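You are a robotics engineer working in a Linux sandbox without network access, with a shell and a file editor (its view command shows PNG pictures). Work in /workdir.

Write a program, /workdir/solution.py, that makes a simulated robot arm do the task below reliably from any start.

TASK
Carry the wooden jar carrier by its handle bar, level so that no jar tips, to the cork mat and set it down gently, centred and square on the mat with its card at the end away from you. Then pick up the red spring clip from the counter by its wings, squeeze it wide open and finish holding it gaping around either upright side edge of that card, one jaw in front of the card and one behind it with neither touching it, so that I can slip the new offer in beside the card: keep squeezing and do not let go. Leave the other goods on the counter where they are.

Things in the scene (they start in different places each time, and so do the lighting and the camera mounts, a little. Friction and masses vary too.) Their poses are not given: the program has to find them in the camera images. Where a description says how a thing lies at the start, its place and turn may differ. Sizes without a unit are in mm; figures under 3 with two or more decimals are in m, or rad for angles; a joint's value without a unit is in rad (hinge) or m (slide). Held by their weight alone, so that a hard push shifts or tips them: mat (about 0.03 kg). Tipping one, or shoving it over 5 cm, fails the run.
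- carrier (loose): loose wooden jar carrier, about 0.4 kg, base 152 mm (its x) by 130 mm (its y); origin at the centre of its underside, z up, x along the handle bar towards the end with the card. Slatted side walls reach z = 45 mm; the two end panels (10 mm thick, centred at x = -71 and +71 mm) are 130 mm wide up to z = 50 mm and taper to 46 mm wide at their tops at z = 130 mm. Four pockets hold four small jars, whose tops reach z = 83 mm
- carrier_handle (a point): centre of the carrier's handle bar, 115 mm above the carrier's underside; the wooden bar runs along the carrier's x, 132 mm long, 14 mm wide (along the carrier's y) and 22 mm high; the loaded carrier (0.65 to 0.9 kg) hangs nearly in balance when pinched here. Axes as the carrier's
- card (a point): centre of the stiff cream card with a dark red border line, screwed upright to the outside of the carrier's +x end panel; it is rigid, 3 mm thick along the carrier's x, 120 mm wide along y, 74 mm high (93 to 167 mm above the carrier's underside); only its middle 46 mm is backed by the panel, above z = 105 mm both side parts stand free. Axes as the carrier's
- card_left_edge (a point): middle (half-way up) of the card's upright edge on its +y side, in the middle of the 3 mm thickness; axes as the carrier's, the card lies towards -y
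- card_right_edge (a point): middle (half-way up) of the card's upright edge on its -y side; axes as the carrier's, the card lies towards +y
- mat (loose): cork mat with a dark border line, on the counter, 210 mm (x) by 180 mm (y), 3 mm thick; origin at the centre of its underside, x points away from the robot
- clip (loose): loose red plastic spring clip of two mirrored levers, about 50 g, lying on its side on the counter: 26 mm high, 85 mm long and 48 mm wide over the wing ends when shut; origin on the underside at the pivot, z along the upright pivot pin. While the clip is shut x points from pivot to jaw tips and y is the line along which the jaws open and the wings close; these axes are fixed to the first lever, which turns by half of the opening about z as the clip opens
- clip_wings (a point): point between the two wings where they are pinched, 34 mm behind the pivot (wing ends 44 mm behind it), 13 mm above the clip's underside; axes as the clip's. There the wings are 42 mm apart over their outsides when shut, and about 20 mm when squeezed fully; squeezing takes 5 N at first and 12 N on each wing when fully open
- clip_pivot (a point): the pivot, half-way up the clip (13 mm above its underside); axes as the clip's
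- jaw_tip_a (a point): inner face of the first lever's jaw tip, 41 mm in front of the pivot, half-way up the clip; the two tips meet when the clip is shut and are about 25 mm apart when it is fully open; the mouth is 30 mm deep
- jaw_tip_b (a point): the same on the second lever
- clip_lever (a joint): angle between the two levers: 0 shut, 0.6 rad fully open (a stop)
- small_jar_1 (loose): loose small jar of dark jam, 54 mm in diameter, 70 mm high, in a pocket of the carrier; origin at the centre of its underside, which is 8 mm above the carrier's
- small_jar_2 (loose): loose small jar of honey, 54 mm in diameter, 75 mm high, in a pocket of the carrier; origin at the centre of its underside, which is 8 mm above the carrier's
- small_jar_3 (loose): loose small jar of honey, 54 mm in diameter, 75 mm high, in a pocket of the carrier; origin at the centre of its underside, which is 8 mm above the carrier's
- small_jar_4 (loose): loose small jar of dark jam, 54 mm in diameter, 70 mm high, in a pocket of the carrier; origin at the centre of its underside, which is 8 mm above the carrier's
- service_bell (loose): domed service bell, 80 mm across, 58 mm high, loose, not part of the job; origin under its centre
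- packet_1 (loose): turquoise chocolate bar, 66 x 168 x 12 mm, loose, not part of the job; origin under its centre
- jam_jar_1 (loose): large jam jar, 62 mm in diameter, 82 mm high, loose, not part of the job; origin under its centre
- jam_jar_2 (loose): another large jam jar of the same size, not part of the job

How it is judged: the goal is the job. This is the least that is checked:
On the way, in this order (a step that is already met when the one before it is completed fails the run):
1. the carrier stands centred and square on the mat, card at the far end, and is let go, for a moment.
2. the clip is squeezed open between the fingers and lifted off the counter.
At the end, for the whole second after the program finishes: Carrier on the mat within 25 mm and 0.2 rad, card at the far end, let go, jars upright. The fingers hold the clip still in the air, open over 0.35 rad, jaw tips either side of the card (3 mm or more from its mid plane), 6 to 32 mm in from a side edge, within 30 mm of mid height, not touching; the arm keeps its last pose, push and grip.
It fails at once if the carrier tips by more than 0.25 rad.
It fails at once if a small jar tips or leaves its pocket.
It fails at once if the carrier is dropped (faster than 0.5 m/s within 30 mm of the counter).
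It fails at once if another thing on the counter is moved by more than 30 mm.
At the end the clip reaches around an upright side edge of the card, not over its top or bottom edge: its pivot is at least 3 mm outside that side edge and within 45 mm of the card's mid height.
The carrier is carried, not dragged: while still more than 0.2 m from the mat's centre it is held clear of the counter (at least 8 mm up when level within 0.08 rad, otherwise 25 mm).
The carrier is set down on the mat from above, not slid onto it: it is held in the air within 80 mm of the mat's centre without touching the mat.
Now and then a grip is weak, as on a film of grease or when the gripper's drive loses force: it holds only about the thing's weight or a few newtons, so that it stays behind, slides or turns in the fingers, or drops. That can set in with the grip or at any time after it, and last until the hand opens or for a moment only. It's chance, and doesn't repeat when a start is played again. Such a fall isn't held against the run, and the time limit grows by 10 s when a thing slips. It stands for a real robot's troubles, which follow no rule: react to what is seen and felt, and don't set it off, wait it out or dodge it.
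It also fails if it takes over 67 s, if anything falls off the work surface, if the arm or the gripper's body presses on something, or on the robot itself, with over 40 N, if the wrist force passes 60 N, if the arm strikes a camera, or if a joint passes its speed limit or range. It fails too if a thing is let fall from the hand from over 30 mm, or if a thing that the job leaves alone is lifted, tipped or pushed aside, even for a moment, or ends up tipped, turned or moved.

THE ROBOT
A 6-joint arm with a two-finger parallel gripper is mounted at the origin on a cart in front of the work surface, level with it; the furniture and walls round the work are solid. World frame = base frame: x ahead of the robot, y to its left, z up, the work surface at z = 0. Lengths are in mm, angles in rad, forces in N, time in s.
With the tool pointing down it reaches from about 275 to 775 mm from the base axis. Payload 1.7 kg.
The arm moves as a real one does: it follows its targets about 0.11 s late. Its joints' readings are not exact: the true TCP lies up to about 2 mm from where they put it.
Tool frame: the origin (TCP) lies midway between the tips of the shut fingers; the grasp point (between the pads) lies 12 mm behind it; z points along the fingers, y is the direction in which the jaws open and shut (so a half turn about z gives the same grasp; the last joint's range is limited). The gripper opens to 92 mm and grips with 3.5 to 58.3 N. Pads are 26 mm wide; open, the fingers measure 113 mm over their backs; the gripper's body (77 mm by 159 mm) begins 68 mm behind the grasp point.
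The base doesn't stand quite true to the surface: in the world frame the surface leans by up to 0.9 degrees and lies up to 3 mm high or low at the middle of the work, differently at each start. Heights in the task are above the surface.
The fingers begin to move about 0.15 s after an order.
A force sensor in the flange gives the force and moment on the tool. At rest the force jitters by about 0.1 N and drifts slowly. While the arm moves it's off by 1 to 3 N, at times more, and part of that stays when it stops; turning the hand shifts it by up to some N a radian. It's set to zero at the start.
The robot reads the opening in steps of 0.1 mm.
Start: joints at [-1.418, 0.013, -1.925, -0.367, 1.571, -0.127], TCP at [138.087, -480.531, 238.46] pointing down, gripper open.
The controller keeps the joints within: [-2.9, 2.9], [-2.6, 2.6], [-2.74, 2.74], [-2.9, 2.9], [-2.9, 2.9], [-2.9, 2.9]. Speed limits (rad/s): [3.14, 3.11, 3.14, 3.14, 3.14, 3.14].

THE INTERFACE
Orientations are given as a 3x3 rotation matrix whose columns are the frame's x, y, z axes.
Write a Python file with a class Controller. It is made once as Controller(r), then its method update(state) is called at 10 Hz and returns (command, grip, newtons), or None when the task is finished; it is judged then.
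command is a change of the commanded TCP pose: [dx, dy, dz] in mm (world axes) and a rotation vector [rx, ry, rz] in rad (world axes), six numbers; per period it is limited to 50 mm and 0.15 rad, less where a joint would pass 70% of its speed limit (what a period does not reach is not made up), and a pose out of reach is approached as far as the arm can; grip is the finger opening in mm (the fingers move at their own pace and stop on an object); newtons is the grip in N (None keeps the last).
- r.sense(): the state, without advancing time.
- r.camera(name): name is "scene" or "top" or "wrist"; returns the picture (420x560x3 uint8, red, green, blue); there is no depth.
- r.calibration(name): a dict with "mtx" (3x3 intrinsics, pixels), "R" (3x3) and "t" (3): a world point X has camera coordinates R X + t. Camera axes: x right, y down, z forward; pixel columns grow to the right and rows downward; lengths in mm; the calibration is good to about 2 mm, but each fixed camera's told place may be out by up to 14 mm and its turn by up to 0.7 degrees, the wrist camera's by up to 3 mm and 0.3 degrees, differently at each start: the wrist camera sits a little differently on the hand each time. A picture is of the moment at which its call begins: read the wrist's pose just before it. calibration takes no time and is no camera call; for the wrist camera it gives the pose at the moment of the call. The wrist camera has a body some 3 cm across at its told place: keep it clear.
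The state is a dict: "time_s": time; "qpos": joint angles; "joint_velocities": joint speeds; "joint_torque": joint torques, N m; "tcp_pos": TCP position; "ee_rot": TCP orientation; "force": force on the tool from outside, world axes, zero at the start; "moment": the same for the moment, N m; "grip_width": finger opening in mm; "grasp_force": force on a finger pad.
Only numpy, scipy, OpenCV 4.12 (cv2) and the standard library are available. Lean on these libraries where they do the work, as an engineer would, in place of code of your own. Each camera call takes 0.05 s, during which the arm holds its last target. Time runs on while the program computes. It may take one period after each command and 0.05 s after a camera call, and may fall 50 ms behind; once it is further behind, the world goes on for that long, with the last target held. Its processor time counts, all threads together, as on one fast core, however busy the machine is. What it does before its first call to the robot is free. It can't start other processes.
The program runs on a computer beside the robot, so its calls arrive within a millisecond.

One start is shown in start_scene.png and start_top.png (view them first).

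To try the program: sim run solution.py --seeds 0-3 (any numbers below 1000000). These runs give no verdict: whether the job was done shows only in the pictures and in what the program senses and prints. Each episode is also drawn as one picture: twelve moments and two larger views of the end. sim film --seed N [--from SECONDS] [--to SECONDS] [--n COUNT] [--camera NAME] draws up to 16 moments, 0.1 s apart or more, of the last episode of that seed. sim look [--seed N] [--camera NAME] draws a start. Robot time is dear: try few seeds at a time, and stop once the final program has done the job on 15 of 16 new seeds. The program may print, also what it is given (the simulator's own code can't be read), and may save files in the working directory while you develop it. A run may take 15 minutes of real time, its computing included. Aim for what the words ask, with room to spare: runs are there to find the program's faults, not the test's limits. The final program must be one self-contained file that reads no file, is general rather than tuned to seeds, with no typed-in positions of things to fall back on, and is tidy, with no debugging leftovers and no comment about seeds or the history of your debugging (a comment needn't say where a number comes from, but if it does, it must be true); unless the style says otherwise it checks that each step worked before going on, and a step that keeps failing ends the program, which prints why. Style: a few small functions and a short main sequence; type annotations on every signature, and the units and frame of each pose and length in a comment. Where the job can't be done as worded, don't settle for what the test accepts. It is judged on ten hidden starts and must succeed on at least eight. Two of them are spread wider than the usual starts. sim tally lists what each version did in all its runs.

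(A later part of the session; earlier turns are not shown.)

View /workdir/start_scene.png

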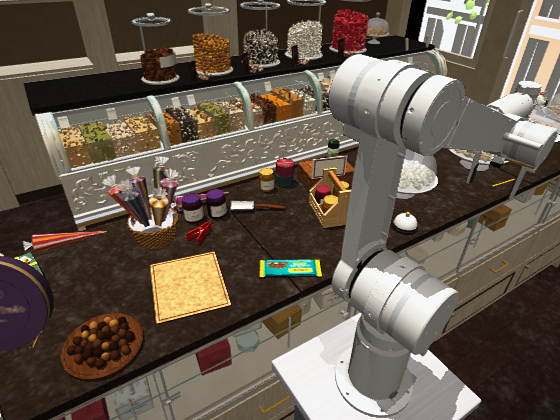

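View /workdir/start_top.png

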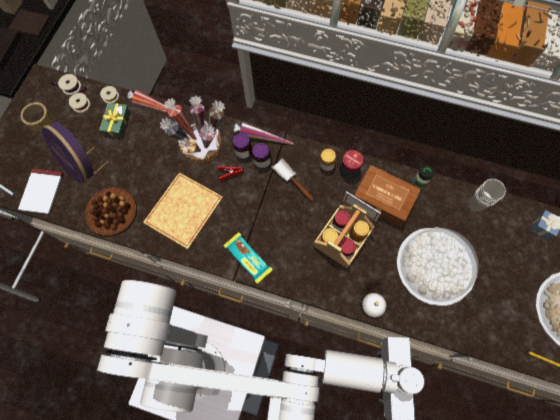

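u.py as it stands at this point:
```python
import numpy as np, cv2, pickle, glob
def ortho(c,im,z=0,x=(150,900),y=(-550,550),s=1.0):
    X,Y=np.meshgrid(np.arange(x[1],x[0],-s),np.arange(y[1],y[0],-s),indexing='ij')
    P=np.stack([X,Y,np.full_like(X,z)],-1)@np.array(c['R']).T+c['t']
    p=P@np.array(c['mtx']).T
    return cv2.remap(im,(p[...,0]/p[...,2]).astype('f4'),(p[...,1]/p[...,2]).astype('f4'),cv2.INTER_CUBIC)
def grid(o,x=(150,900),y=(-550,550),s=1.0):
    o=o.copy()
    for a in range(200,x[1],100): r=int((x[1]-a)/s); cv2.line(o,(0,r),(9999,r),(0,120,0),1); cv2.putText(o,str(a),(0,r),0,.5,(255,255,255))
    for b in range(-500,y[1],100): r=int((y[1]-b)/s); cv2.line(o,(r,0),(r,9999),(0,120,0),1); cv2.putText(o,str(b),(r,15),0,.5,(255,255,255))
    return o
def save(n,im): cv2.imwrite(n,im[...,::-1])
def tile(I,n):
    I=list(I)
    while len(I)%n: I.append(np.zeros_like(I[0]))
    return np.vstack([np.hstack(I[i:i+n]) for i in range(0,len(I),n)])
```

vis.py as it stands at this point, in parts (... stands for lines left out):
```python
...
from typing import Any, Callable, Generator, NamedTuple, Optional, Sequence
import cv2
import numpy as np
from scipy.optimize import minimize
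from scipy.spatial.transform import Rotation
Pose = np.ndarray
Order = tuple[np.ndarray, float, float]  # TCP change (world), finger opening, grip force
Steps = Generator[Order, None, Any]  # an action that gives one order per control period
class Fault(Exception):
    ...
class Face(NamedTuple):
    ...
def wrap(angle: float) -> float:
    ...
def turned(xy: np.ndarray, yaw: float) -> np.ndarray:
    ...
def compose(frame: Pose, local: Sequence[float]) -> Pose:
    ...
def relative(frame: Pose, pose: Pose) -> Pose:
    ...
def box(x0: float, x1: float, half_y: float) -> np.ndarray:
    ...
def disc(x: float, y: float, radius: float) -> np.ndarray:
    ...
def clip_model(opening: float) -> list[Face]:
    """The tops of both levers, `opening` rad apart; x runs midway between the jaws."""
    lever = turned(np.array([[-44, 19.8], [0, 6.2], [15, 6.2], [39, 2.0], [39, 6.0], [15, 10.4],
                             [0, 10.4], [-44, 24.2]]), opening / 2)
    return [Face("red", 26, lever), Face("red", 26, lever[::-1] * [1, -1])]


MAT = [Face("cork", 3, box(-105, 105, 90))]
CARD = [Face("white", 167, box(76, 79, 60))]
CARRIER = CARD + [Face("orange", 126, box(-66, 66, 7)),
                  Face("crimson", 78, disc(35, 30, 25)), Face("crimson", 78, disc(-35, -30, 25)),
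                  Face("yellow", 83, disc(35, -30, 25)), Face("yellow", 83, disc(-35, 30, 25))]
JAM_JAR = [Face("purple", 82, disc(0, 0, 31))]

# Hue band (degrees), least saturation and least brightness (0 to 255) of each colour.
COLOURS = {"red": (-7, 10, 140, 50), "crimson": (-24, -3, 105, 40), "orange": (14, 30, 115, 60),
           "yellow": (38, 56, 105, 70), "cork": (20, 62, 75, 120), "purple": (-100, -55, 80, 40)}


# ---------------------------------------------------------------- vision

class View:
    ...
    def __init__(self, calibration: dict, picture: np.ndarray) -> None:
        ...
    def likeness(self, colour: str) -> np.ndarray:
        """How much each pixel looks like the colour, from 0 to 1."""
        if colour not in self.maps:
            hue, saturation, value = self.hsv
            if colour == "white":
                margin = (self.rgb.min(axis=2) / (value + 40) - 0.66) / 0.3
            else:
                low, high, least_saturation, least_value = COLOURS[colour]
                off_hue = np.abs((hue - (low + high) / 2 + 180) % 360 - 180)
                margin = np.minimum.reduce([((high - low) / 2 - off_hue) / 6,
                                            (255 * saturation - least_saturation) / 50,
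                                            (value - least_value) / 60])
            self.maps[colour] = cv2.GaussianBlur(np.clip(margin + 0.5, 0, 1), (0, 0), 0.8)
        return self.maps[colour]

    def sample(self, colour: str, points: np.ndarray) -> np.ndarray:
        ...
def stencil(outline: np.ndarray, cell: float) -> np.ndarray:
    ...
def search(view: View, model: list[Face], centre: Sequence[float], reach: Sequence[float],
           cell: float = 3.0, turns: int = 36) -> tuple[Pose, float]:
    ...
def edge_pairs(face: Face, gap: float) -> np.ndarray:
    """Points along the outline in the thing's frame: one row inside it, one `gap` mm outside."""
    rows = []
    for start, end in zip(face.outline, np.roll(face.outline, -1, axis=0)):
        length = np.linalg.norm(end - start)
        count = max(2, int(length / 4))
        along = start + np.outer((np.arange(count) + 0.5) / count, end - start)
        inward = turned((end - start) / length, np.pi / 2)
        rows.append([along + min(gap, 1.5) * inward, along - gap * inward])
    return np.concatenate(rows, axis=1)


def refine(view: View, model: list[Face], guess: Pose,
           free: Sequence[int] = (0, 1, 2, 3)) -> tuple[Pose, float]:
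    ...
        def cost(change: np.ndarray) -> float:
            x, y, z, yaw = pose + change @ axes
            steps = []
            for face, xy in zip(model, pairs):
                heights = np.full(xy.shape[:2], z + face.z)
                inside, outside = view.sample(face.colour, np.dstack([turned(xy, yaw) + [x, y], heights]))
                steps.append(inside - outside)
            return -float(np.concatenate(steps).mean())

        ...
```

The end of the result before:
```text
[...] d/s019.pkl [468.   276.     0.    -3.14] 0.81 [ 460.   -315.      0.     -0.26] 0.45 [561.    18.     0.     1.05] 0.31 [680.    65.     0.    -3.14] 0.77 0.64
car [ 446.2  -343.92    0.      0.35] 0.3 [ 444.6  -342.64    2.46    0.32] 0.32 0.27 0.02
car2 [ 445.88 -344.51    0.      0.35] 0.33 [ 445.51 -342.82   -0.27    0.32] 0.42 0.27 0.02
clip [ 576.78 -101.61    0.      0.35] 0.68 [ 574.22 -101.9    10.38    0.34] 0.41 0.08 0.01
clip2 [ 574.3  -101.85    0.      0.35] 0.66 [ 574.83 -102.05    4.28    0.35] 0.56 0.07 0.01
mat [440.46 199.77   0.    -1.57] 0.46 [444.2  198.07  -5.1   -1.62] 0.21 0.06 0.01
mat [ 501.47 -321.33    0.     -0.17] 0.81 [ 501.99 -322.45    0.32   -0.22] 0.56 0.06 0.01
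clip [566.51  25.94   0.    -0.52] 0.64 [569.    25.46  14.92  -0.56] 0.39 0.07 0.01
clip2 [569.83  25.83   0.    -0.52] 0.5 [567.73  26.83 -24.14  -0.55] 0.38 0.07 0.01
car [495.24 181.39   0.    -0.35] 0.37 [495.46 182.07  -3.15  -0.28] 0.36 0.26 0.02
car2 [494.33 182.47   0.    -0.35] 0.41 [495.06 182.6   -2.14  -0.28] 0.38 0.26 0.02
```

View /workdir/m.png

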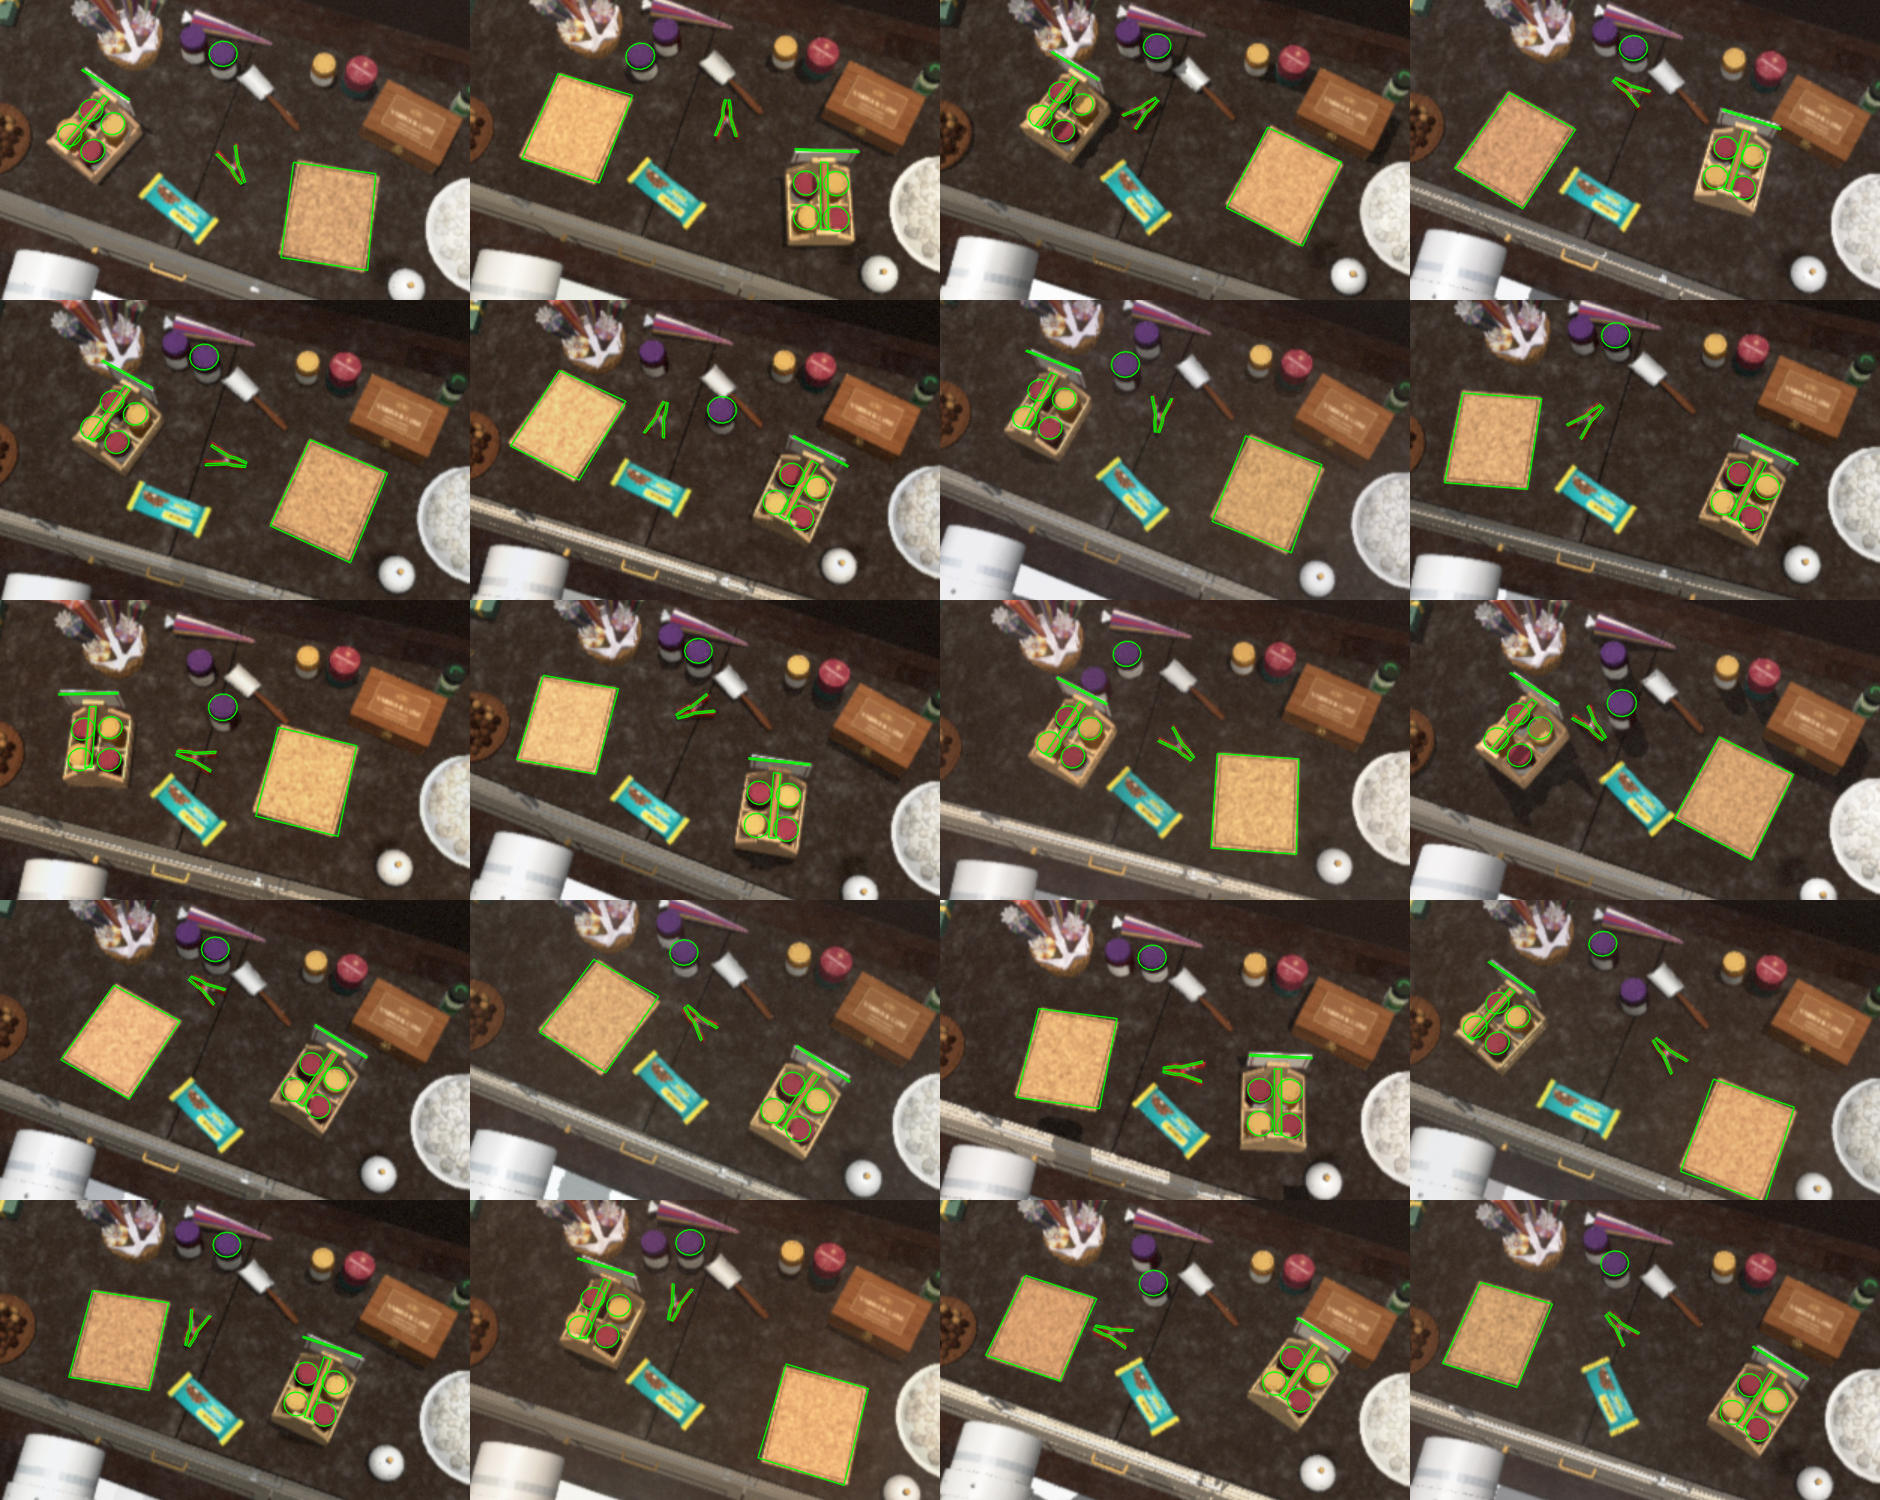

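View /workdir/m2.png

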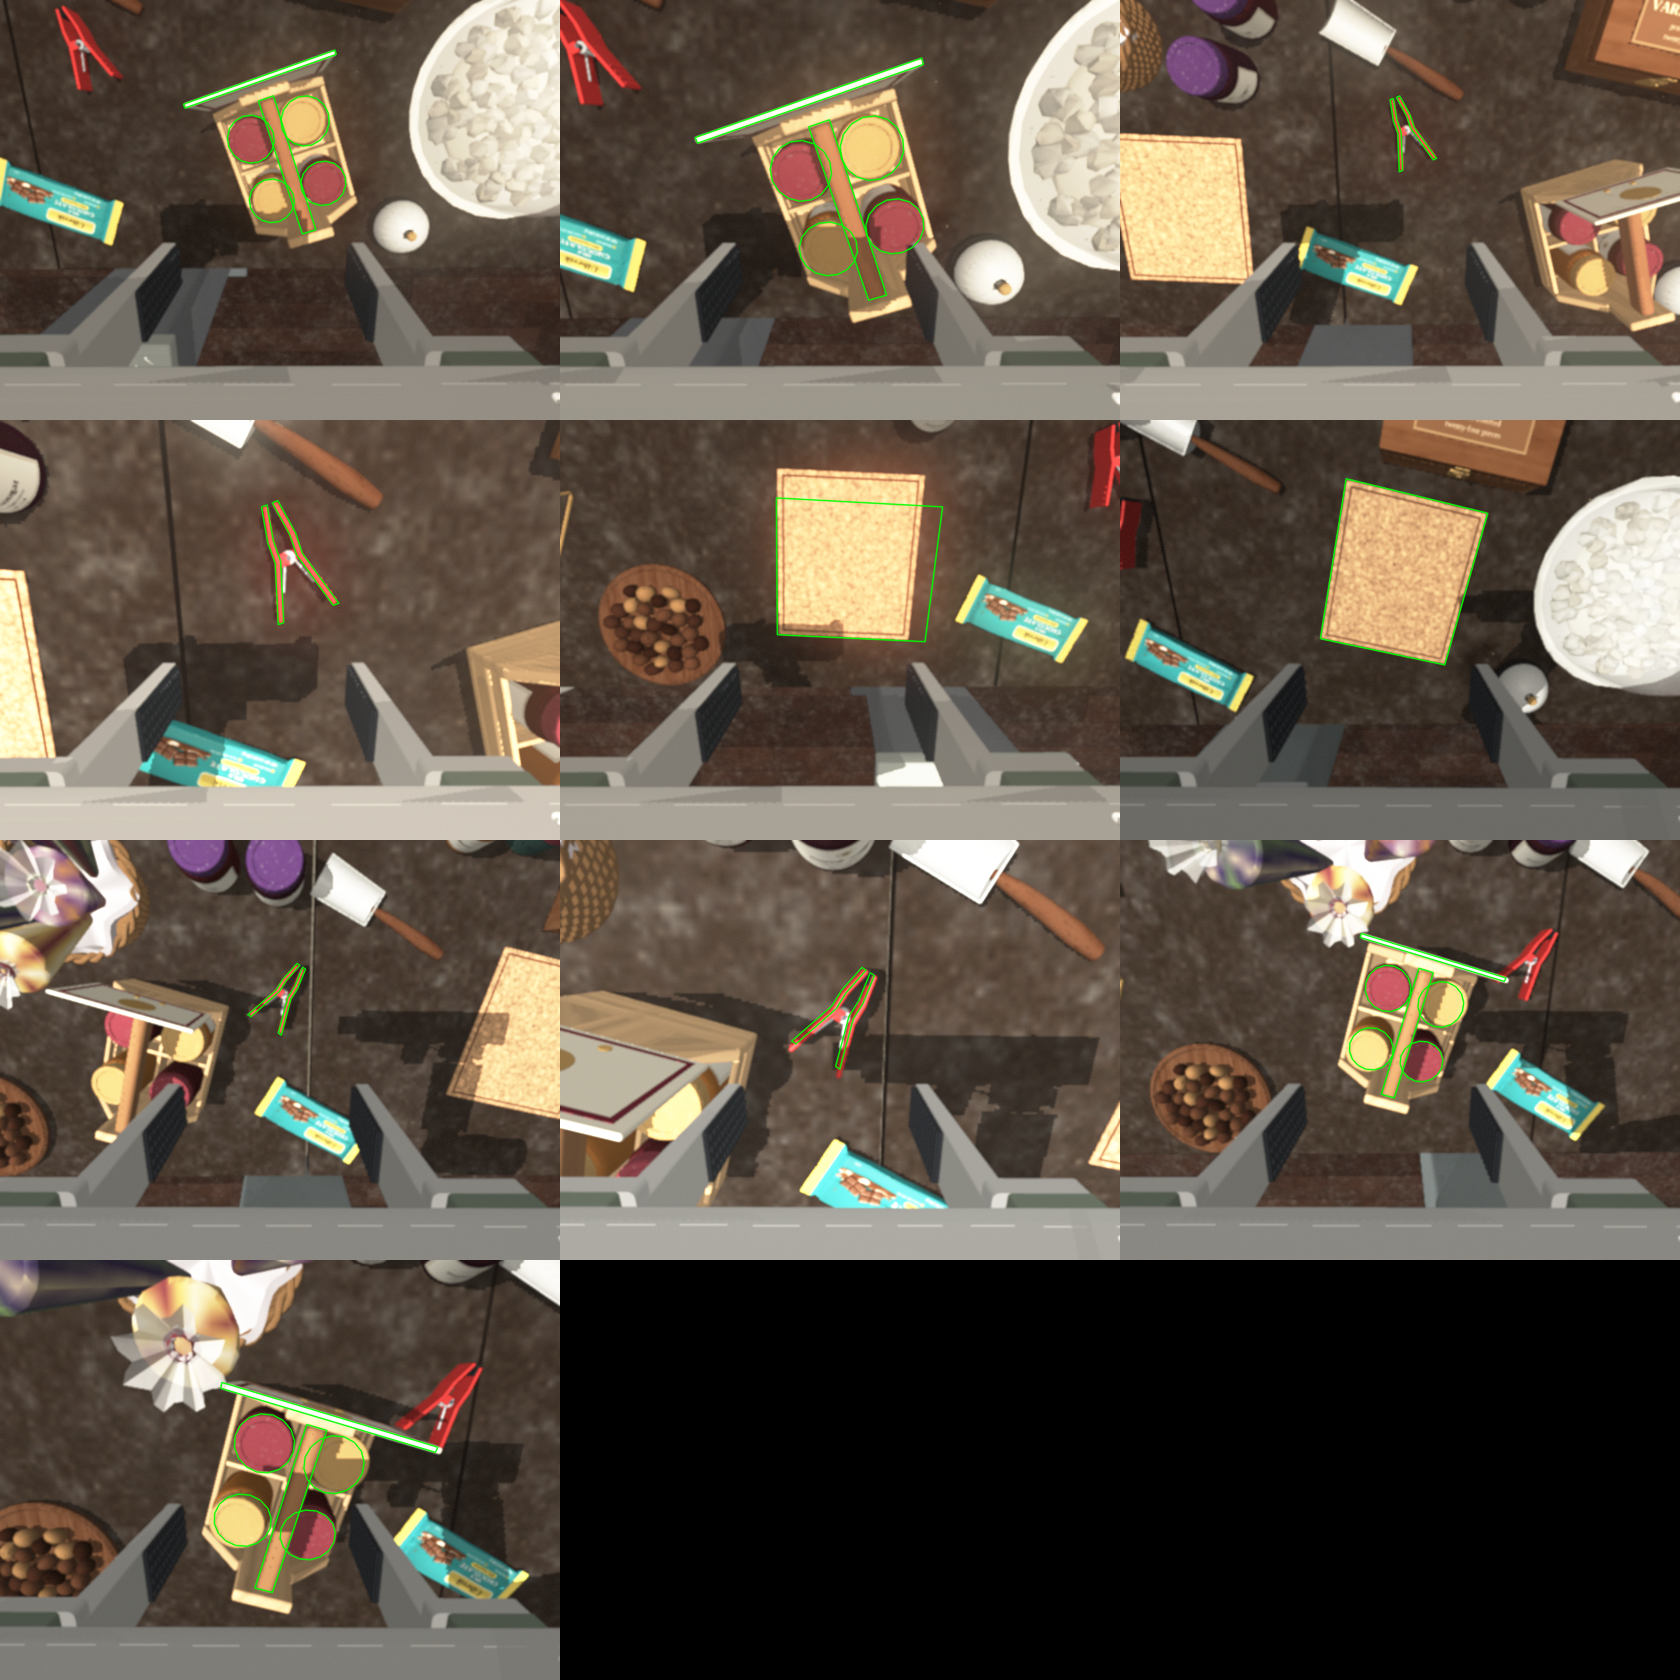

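```bash
cd /workdir; python3 - <<'E'
s=open('vis.py').read()
s=s.replace('"cork": (20, 62, 75, 120)','"cork": (10, 68, 40, 70)')
s=s.replace('''            self.maps[colour] = cv2.GaussianBlur(np.clip(margin + 0.5, 0, 1), (0, 0), 0.8)
''','''            likeness = np.clip(margin + 0.5, 0, 1)
            if colour == "cork":  # the counter has the same hue, only darker
                likeness *= np.clip((self.rgb[..., 1] - 60) / 130, 0, 1)
            self.maps[colour] = cv2.GaussianBlur(likeness, (0, 0), 0.8)
''')
s=s.replace('''        length = np.linalg.norm(end - start)
        count = max(2, int(length / 4))
        along = start + np.outer((np.arange(count) + 0.5) / count, end - start)
        inward = turned((end - start) / length, np.pi / 2)
''','''        length = np.linalg.norm(end - start)
        count = max(6, int(length / 8))
        along = start + np.outer((np.arange(count) + 1) / (count + 1), end - start)
        inward = turned((end - start) / length, np.pi / 2)
''')
s=s.replace("steps.append(inside - outside)","steps.append(np.mean(inside - outside))").replace("np.concatenate(steps).mean()","np.mean(steps)")
s=s.replace('''CARRIER = CARD + [Face("orange", 126, box(-66, 66, 7)),
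                  Face("crimson", 78, disc(35, 30, 25)), Face("crimson", 78, disc(-35, -30, 25)),
                  Face("yellow", 83, disc(35, -30, 25)), Face("yellow", 83, disc(-35, 30, 25))]''','''HANDLE = [Face("orange", 126, box(-66, 66, 7))]
LIDS = [Face("crimson", 78, disc(35, 30, 25)), Face("crimson", 78, disc(-35, -30, 25)),
        Face("yellow", 83, disc(35, -30, 25)), Face("yellow", 83, disc(-35, 30, 25))]
CARRIER = CARD + HANDLE + LIDS''')
open('vis.py','w').write(s)
E
cat > ctl.py <<'E'


def locate(view: View, model: list[Face], near: Pose, reach: float, name: str) -> Pose:
    """The pose of a thing that stands on the level of `near`, within `reach` mm of it."""
    cell = 4.0 if len(model) != 2 else 3.0
    pose, _ = search(view, model, near, (reach, reach), cell)
    pose, contrast = refine(view, model, pose, free=(0, 1, 3))
    if contrast < MIN_CONTRAST:
        raise Fault(f"cannot see the {name}")
    return pose


def survey(view: View, model: list[Face], name: str, cell: float) -> Pose:
    """The rough pose of a thing anywhere in reach, from a fixed camera."""
    pose, score = search(view, model, *WORKSPACE, cell, 24)
    if score < MIN_CONTRAST:
        raise Fault(f"cannot find the {name} on the counter")
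    return pose


def find_jam_jars(view: View) -> np.ndarray:
    """Rough (x, y) of the large jam jars: all the world points at which a purple lid is seen."""
    (x, y, _), (half_x, half_y) = WORKSPACE
    grid = np.dstack(np.meshgrid(x + np.arange(-half_x, half_x, 5.0), y + np.arange(-half_y, half_y, 5.0), 82.0))
    lids = cv2.morphologyEx(np.uint8(view.sample("purple", grid) > 0.5), cv2.MORPH_OPEN, np.ones((4, 4)))
    return grid[lids > 0, :2]


# ---------------------------------------------------------------- arm

class Arm:
    """Moves the downward-pointing hand, one order a period, and reads its senses."""

    def __init__(self, robot: Any) -> None:
        self.robot = robot
        self.state = robot.sense()
        self.rotation = self.state["ee_rot"]  # commanded, world frame
        x, y, z = self.state["tcp_pos"]
        self.target = np.array([x, y, z, np.arctan2(self.rotation[1, 0], self.rotation[0, 0])])
        # How far the TCP lies to the left of the plane that the first joint turns, in mm.
        self.offset = turned(self.target[:2], -self.state["qpos"][0])[1]
        self.opening, self.newtons = 92.0, 20.0

    def view(self, camera: str = "wrist") -> View:
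        return View(self.robot.calibration(camera), self.robot.camera(camera))

    def pose(self) -> Pose:
        """The TCP's pose as the joints tell it now."""
        state = self.robot.sense()
        heading = np.arctan2(state["ee_rot"][1, 0], state["ee_rot"][0, 0])
        return np.r_[state["tcp_pos"], self.target[3] + wrap(heading - self.target[3])]

    def reachable(self, pose: Pose) -> Pose:
        """The pose with the nearest yaw that the last joint allows."""
        base = np.arctan2(pose[1], pose[0]) - np.arcsin(self.offset / np.hypot(*pose[:2]))
        return np.r_[pose[:3], base + np.clip(wrap(pose[3] - base), -WRIST_RANGE, WRIST_RANGE)]

    def order(self, pose: Pose) -> Order:
        rotation = Rotation.from_euler("xz", [np.pi, pose[3]]).as_matrix()
        turn = Rotation.from_matrix(rotation @ self.rotation.T).as_rotvec()
        change = np.r_[pose[:3] - self.target[:3], turn]
        self.target, self.rotation = pose, rotation
        return change, self.opening, self.newtons

    def wait(self, periods: int = 3) -> Steps:
        for _ in range(periods):
            yield self.order(self.target)

    def move(self, goal: Pose, speed: float = 380.0, bow: float = 0.0,
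             watch: Callable[[], Any] = lambda: False) -> Steps:
        """Ease to the goal at up to `speed` mm/s; stop early, and say so, once `watch` is true."""
        start, goal = self.target, self.reachable(goal)
        periods = max(15 * np.linalg.norm((goal - start)[:3]) / speed, 12 * abs(goal[3] - start[3]), 3)
        for time in np.linspace(0, 1, int(np.ceil(periods)) + 1)[1:]:
            if watch():
                return True
            yield self.order(along(start, goal, bow, time * time * (3 - 2 * time)))
        return False

    def rise(self, z: float) -> Steps:
        """Go straight up to the world height z, unless the TCP is already there."""
        if self.target[2] < z - 1:
            yield from self.move(np.r_[self.target[:2], z, self.target[3]])

    def creep_down(self, lowest: float, step: float, touched: Callable[[], bool]) -> Steps:
        """Sink by `step` mm a period to the world height `lowest`; say if it `touched` before."""
        while self.target[2] > lowest and not touched():
            yield self.order(self.target - [0, 0, min(step, self.target[2] - lowest + 1e-6), 0])
        return touched()

    def grip(self, opening: float, newtons: float) -> Steps:
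        """Move the fingers and wait until they stand still."""
        self.opening, self.newtons = opening, newtons
        yield from self.wait(3)
        for _ in range(20):
            before = self.width()
            yield from self.wait(1)
            if abs(self.width() - before) < 0.3:
                return

    def width(self) -> float:
        return self.state["grip_width"]

    def lift_force(self) -> float:
        """The upward force on the hand from outside."""
        return self.state["force"][2]


def along(start: Pose, goal: Pose, bow: float, share: float) -> Pose:
    """A pose on the way from start to goal, bowed by up to `bow` mm towards the robot."""
    return start + share * (goal - start) - [bow * np.sin(np.pi * share), 0, 0, 0]


def look_at(arm: Arm, place: Pose, yaw: float = 0.0) -> Steps:
    """Take a wrist picture from above the place."""
    yield from arm.rise(TRAVEL_Z)
    yield from arm.move(compose(np.r_[place[:2], LOOK_Z, yaw], [-50, 0, 0, 0]))
    yield from arm.wait()
    return arm.view()


# ---------------------------------------------------------------- the carrier

def find_mat(arm: Arm, near: Pose) -> Steps:
    mat = locate((yield from look_at(arm, near)), MAT, near, 50, "mat")
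    return np.r_[mat[:3], wrap(2 * mat[3]) / 2]


def plan_carry(start: Pose, goal: Pose, jars: np.ndarray) -> tuple[float, float]:
    """Lift and bow (mm) of a way for the carrier: low and round the jam jars, or else over them."""
    for bow in (0.0, 30.0, 60.0, 90.0):
        way = [along(start, goal, bow, share) for share in np.linspace(0, 1, 30)]
        on_counter = min(pose[0] for pose in way) > min(start[0], goal[0], 390) - 1
        clear = all((np.abs(turned(jars - pose[:2], -pose[3])) > [79 + 20, 65 + 20]).any(axis=1).all()
                    for pose in way)
        if on_counter and clear:
            return 42.0, bow
    return 105.0, 0.0


def carrier_in_hand(arm: Arm, expected: Pose) -> Pose:
    """Where the carrier hangs, relative to the TCP; a Fault if it has slid from `expected`."""
    tcp, view = arm.pose(), arm.view()
    carrier, contrast = refine(view, CARD, compose(tcp, expected))
    held = relative(tcp, carrier)
    if contrast < MIN_CONTRAST or np.linalg.norm((held - expected)[:3]) > 6:
        raise Fault("the carrier slid in the fingers")
    return held


def grasp_carrier(arm: Arm, carrier: Pose) -> Steps:
    """Close the fingers on the middle of the handle bar; returns the carrier's pose in the hand."""
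    arm.opening = 60.0
    yield from arm.move(compose(carrier, [0, 0, 150, 0]))
    yield from arm.wait()
    carrier, _ = refine(arm.view(), CARD + HANDLE, carrier)
    rest = arm.lift_force()
    if (yield from arm.move(compose(carrier, [0, 0, HANDLE_TCP_Z, 0]), 150,
                            watch=lambda: arm.lift_force() > rest + 10)):
        raise Fault("the fingers struck something on the way to the handle")
    yield from arm.grip(0, CARRIER_GRIP)
    if abs(arm.width() - 14) > 4 or arm.state["grasp_force"] < CARRIER_GRIP / 2:
        raise Fault("no firm grip on the handle")
    return carrier_in_hand(arm, np.array([0, 0, -HANDLE_TCP_Z, 0])), rest


def set_down(arm: Arm, surface_z: float, rest: float) -> Steps:
    """Lower the hand until the counter bears the load; `surface_z` is the TCP's expected height."""
    def borne() -> bool:
        return arm.lift_force() > rest - 2.5

    yield from arm.move(np.r_[arm.target[:2], min(surface_z + 12, arm.target[2]), arm.target[3]], 120)
    return (yield from arm.creep_down(surface_z - 14, 1.2, borne))


def carry(arm: Arm, carrier: Pose, mat: Pose, jars: np.ndarray) -> Steps:
    """Take the carrier to the mat and leave it standing there."""
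    held, rest = yield from grasp_carrier(arm, carrier)

    def still_held() -> None:
        if arm.width() < 9 or arm.state["grasp_force"] < CARRIER_GRIP / 3:
            raise Fault("the grip on the carrier gave way")

    start = arm.target
    lift, bow = plan_carry(carrier, mat, jars)
    try:
        yield from arm.move(start + [-5, 0, lift, 0], 120, watch=still_held)
        yield from arm.wait(2)
        held = carrier_in_hand(arm, held)
        over_mat = np.r_[mat[:2], start[2] + lift, mat[3]]
        yield from arm.move(compose(over_mat, [-held[0], 0, 0, 0]), 300, bow, still_held)
        yield from arm.wait(2)
        held = carrier_in_hand(arm, held)
    except Fault:
        if arm.width() > 9:
            yield from set_down(arm, start[2], rest)
        raise
    if not (yield from set_down(arm, start[2] + 3, rest)):
        raise Fault("the carrier did not touch down on the mat")


def place_carrier(arm: Arm, carrier: Pose, mat: Pose, jars: np.ndarray) -> Steps:
    """Carry until the carrier is seen standing centred and square on the mat; returns its pose."""
    for attempt in range(TRIES + 1):
        view = yield from look_at(arm, carrier)
        carrier = locate(view, CARRIER, carrier * [1, 1, 0, 1], 70, "carrier")
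        carrier, _ = refine(view, CARRIER, carrier)
        error = relative(mat, carrier)
        if np.hypot(*error[:2]) < 8 and abs(error[3]) < 0.06:
            return carrier
        if attempt == TRIES:
            raise Fault("the carrier is still not centred on the mat")
        try:
            yield from carry(arm, carrier, mat, jars)
        except Fault as fault:
            print(f"{fault}; trying again")
        yield from arm.grip(60, CARRIER_GRIP)
        carrier = arm.target


# ---------------------------------------------------------------- the clip

def clip_in_hand(arm: Arm, view: View, tcp: Pose) -> Pose:
    """Where the open clip is (world frame); a Fault if it is not level and wide open in the hand."""
    expected = compose(tcp, [WINGS, 0, -CLIP_TCP_Z, 0])
    clip, contrast = refine(view, clip_model(0.6), expected, free=(0, 1, 3))
    if abs(arm.width() - 20) > 4 or contrast < MIN_CONTRAST:
        raise Fault("the clip is not held wide open")
    return clip


def pick_clip(arm: Arm, clip: Pose) -> Steps:
    arm.opening = 64.0
    yield from arm.move(compose(np.r_[clip[:2], TRAVEL_Z, clip[3]], [-WINGS, 0, 0, 0]))
    rest = arm.lift_force()

    def struck() -> bool:
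        return arm.lift_force() > rest + 8

    yield from arm.move(np.r_[arm.target[:2], clip[2] + 50, arm.target[3]], 250, watch=struck)
    yield from arm.wait()
    clip, _ = refine(arm.view(), clip_model(0), clip, free=(0, 1, 3))
    if (yield from arm.move(compose(clip, [-WINGS, 0, CLIP_TCP_Z, 0]), 100, watch=struck)):
        raise Fault("the hand struck something on the way to the clip")
    yield from arm.wait(1)
    yield from arm.grip(0, CLIP_GRIP)
    clip_in_hand(arm, arm.view(), arm.pose())


def offer_clip(arm: Arm, carrier: Pose) -> Steps:
    side = -np.sign(carrier[1])

    def wanted(depth: float) -> Pose:
        """The clip's pose with its jaw tips `depth` mm in from the card's edge."""
        return compose(carrier, [77.5, side * (60 + JAW_REACH - depth), 130 - 13, -side * np.pi / 2])

    yield from arm.move(np.r_[arm.target[:2], carrier[2] + 117 + CLIP_TCP_Z, arm.target[3]], 250)
    clip_in_hand(arm, arm.view(), arm.pose())
    yield from arm.move(compose(wanted(-40), [-WINGS, 0, CLIP_TCP_Z, 0]), 300)
    yield from arm.move(compose(wanted(-12), [-WINGS, 0, CLIP_TCP_Z, 0]), 120)
    for _ in range(4):
        yield from arm.wait()
        tcp, view = arm.pose(), arm.view()
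        clip = clip_in_hand(arm, view, tcp)
        carrier, contrast = refine(view, CARD, carrier, free=(0, 1))
        error = wanted(JAW_DEPTH) - clip
        if np.hypot(*error[:2]) < 1.5:
            return
        yield from arm.move(arm.target + error * [1, 1, 0, 0], 80)
    raise Fault("the jaws do not settle around the card")


def job(arm: Arm) -> Steps:
    top = arm.view("top")
    rough_mat = survey(top, MAT, "mat", 6)
    carrier = survey(top, CARRIER, "carrier", 5)
    clip = survey(top, clip_model(0), "clip", 3)
    mat = yield from find_mat(arm, rough_mat)
    shift = (mat - rough_mat) * [1, 1, 0, 0]
    carrier = yield from place_carrier(arm, carrier + shift, mat, find_jam_jars(top) + shift[:2])
    clip = clip + shift + [0, 0, carrier[2] - 3, 0]
    clip = locate((yield from look_at(arm, clip)), clip_model(0), clip, 60, "clip")
    yield from pick_clip(arm, clip)
    yield from offer_clip(arm, carrier)


class Controller:
    def __init__(self, r: Any) -> None:
        self.arm = Arm(r)
        self.steps = job(self.arm)

    def update(self, state: dict) -> Optional[Order]:
        self.arm.state = state
        try:
            return next(self.steps, None)
        except Fault as fault:
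            print(f"Stopped: {fault}")
            return None


WORKSPACE = (510, 0, 0), (240, 480)
MIN_CONTRAST = 0.12
WRIST_RANGE = 2.86
TRAVEL_Z = 195
LOOK_Z = 230
HANDLE_TCP_Z = 96
CARRIER_GRIP = 55
CLIP_GRIP = 35
CLIP_TCP_Z = 8
WINGS = 35
JAW_REACH = 39
JAW_DEPTH = 17
TRIES = 4
E
cat > dbg.py <<'E'

# ---- development wrapper: logs fits, pictures and senses
import pickle as _pk, hashlib as _hl
np.set_printoptions(precision=2,suppress=True,linewidth=200)
_L={'fits':[],'log':[],'views':[]}
_refine=refine; _vinit=View.__init__
def _vi(s,c,p):
    _vinit(s,c,p); s.idx=len(_L['views']); _L['views'].append((c,p,_L['r'].sense()))
View.__init__=_vi
def refine(view,model,guess,free=(0,1,2,3)):
    p,k=_refine(view,model,guess,free); _L['fits'].append((view.idx,[tuple(f) for f in model],guess,p,k))
    st=_L['r'].sense()
    print(f"{st['time_s']:.1f} v{view.idx} {model[0].colour}{len(model)}",p,'d',p-guess,round(k,2),'w',st['grip_width'].__round__(1))
    return p,k
_C=Controller
class Controller(_C):
    def __init__(s,r):
        _L.update(r=r,fits=[],log=[],views=[]); s.h=_hl.md5(r.calibration('top')['t'].tobytes()).hexdigest()[:6]; print('id',s.h); super().__init__(r)
    def update(s,st):
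        try: o=super().update(st)
        except Exception:
            import traceback; print(traceback.format_exc()); o=None
        _L['log'].append((st,s.arm.target,s.arm.opening))
        if o is None:
            _pk.dump({k:v for k,v in _L.items() if k!='r'},open(f'/workdir/d/run_{s.h}.pkl','wb'))
        return o
E
cat > go.sh <<'E'
#!/bin/bash
cd /workdir; cat solution.py dbg.py > dev.py; sim run dev.py --seeds $1 > last.log; cat last.log >> all.log
python3 - <<'P'
import re,os
for b in open('last.log').read().split('seed ')[1:]:
    m=re.match(r'(\d+):.*?id (\w+)',b,re.S)
    if m and os.path.exists(f'd/run_{m[2]}.pkl'): os.rename(f'd/run_{m[2]}.pkl',f'd/r{m[1]}.pkl')
P
cat last.log
E
cat > show.py <<'E'
import sys; from u import *; from solution import *
def draw(im,M,model,p,col=(0,255,0)):
    for _,z,o in model:
        P=np.c_[turned(o,p[3])+p[:2],np.full(len(o),p[2]+z),np.ones(len(o))]@M.T
        cv2.polylines(im,[np.int32(P[:,:2]/P[:,2:]*16)],True,col,1,cv2.LINE_AA,4)
if __name__=='__main__':
  I=[]
  for a in sys.argv[1:]:
    s,_,sel=a.partition(':'); L=pickle.load(open(f'd/r{s}.pkl','rb')); V=list(enumerate(L['views']))
    V=[V[int(i)] for i in sel.split(',')] if sel else V[1:]
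    for i,(c,im,st) in V:
        im=im.copy();M=c['mtx']@np.c_[c['R'],c['t']]
        last={f[1][0][0]:f for f in L['fits'] if f[0]==i}
        for f in last.values(): draw(im,M,f[1],f[3])
        cv2.putText(im,f"{s} v{i} t{st['time_s']:.1f}",(5,410),0,.7,(0,0,255),2);I.append(im)
  save('m.png',tile(I,3 if len(I)<10 else 4))
E
cat > tr.py <<'E'
import sys,pickle,numpy as np
np.set_printoptions(precision=1,suppress=True,linewidth=200)
L=pickle.load(open(f'd/r{sys.argv[1]}.pkl','rb'))
for st,t,o in L['log']:
    if float(sys.argv[2])<=st['time_s']<=float(sys.argv[3]): print(f"{st['time_s']:.2f}",t,st['tcp_pos'],'F',st['force'],'M',np.round(st['moment']*10,1),o,round(st['grip_width'],1),round(st['grasp_force'],1))
E
chmod +x go.sh; cat vis.py ctl.py > solution.py; ./go.sh 1-2; python3 show.py 1
```

View /workdir/m.png

```text
seed 1: ran (26.62 s, 1.17 s of it while the program computed)
  peaks (forces smoothed over 0.04 s; joint_speed as a share of its limit): {'wrist_N': 9.28, 'joint_speed': 0.4}
  printed:
    id 81f1ec
    4.0 v1 cork1 [463.16 209.39   0.    -0.04] d [ 1.16  1.39  0.   -0.04] 0.4 w 91.9
    6.9 v2 white6 [ 444.82 -342.36    0.      0.32] d [ 0.66  1.25  0.   -0.03] 0.25 w 91.9
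    6.9 v2 white6 [ 444.84 -342.29   -0.28    0.32] d [ 0.02  0.07 -0.28  0.  ] 0.25 w 91.9
    7.7 v3 white2 [ 444.43 -343.27    0.2     0.32] d [-0.42 -0.98  0.48  0.  ] 0.78 w 60.1
    8.8 v4 white1 [ 444.03 -340.45   -0.47    0.32] d [-1.18  2.81 -1.83  0.  ] 0.98 w 13.8
    9.7 v5 white1 [ 438.36 -340.53   40.9     0.32] d [ 0.09 -0.05 -0.16  0.  ] 0.97 w 13.8
    12.7 v6 white1 [463.08 211.87  40.9   -0.04] d [-0.    0.05  0.05  0.  ] 0.97 w 13.8
    16.2 v7 white6 [464.76 212.24   0.    -0.04] d [-0.56  0.85  0.   -0.04] 0.28 w 60.1
    16.2 v7 white6 [464.66 212.31   0.53  -0.04] d [-0.1   0.07  0.53 -0.  ] 0.28 w 60.1
    17.9 v8 red2 [ 574.36 -101.89   -2.47    0.33] d [ 0.2   0.72  0.   -0.02] 0.37 w 60.1
    19.6 v9 red2 [ 571.89 -101.13   -2.47    0.38] d [-2.47  0.76  0.    0.05] 0.3 w 64.0
    20.9 v10 red2 [ 577.95 -100.15   -2.63    0.25] d [ 6.55  1.01  0.   -0.13] 0.38 w 20.6
    21.8 v11 red2 [ 582.1  -102.08  116.96    0.21] d [ 8.93 -0.31  0.   -0.17] 0.48 w 20.6
    23.9 v12 red2 [542.54 105.1  118.82   1.36] d [ 4.    6.87  0.   -0.18] 0.69 w 20.8
    23.9 v12 white1 [461.69 209.22   0.53  -0.04] d [-2.97 -3.09  0.    0.  ] 0.3 w 20.8
    24.7 v13 red2 [535.14 125.05 117.52   1.36] d [ 3.91  6.94  0.   -0.17] 0.7 w 20.6
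    24.7 v13 white1 [461.46 211.91   0.53  -0.04] d [-0.23  2.69  0.    0.  ] 0.21 w 20.6
    25.3 v14 red2 [536.24 126.5  118.94   1.36] d [ 3.85  6.97  0.   -0.17] 0.71 w 20.6
    25.3 v14 white1 [461.49 211.8    0.53  -0.04] d [ 0.03 -0.11  0.    0.  ] 0.21 w 20.6
seed 2: stopped at 19.11 s: the force at the wrist passed 60 N (19.11 s, 1.08 s of it while the program computed)
  peaks (forces smoothed over 0.04 s; joint_speed as a share of its limit): {'wrist_N': 68.98, 'joint_speed': 0.36}
  printed:
    id 711953
    2.6 v1 cork1 [ 501.79 -322.32    0.     -0.22] d [-0.21  1.68  0.   -0.05] 0.42 w 91.9
    5.2 v2 white6 [495.51 182.04   0.    -0.29] d [1.73 2.36 0.   0.06] 0.24 w 91.9
    5.2 v2 white6 [496.51 181.88  -4.59  -0.27] d [ 1.   -0.17 -4.59  0.01] 0.23 w 91.9
    5.9 v3 white2 [495.53 182.69   1.02  -0.29] d [-0.98  0.81  5.61 -0.01] 0.74 w 60.1
    7.0 v4 white1 [495.62 183.09   1.22  -0.29] d [-0.88  0.9  -1.6  -0.  ] 0.93 w 13.8
    7.8 v5 white1 [489.53 182.81  40.73  -0.29] d [ 0.33 -0.16 -0.63 -0.  ] 0.85 w 13.8
    10.7 v6 white1 [ 501.57 -321.61   41.6    -0.22] d [-0.17  0.04  0.3   0.  ] 0.95 w 13.8
    14.4 v7 white6 [ 501.67 -323.58    0.     -0.23] d [ 1.17  0.9   0.   -0.05] 0.32 w 60.1
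    14.4 v7 white6 [ 503.02 -323.95   -6.85   -0.21] d [ 1.35 -0.37 -6.85  0.01] 0.32 w 60.1
    16.3 v8 red2 [567.31  24.23  -9.85  -0.53] d [-0.48 -1.45  0.   -0.01] 0.32 w 60.1
    18.4 v9 red2 [568.73  27.39  -9.85  -0.55] d [ 1.41  3.15  0.   -0.02] 0.53 w 64.0
seed 1 drawn, picture: /workdir/pics/film_25_1.png
seed 2 drawn, picture: /workdir/pics/film_25_2.png
2 run
```

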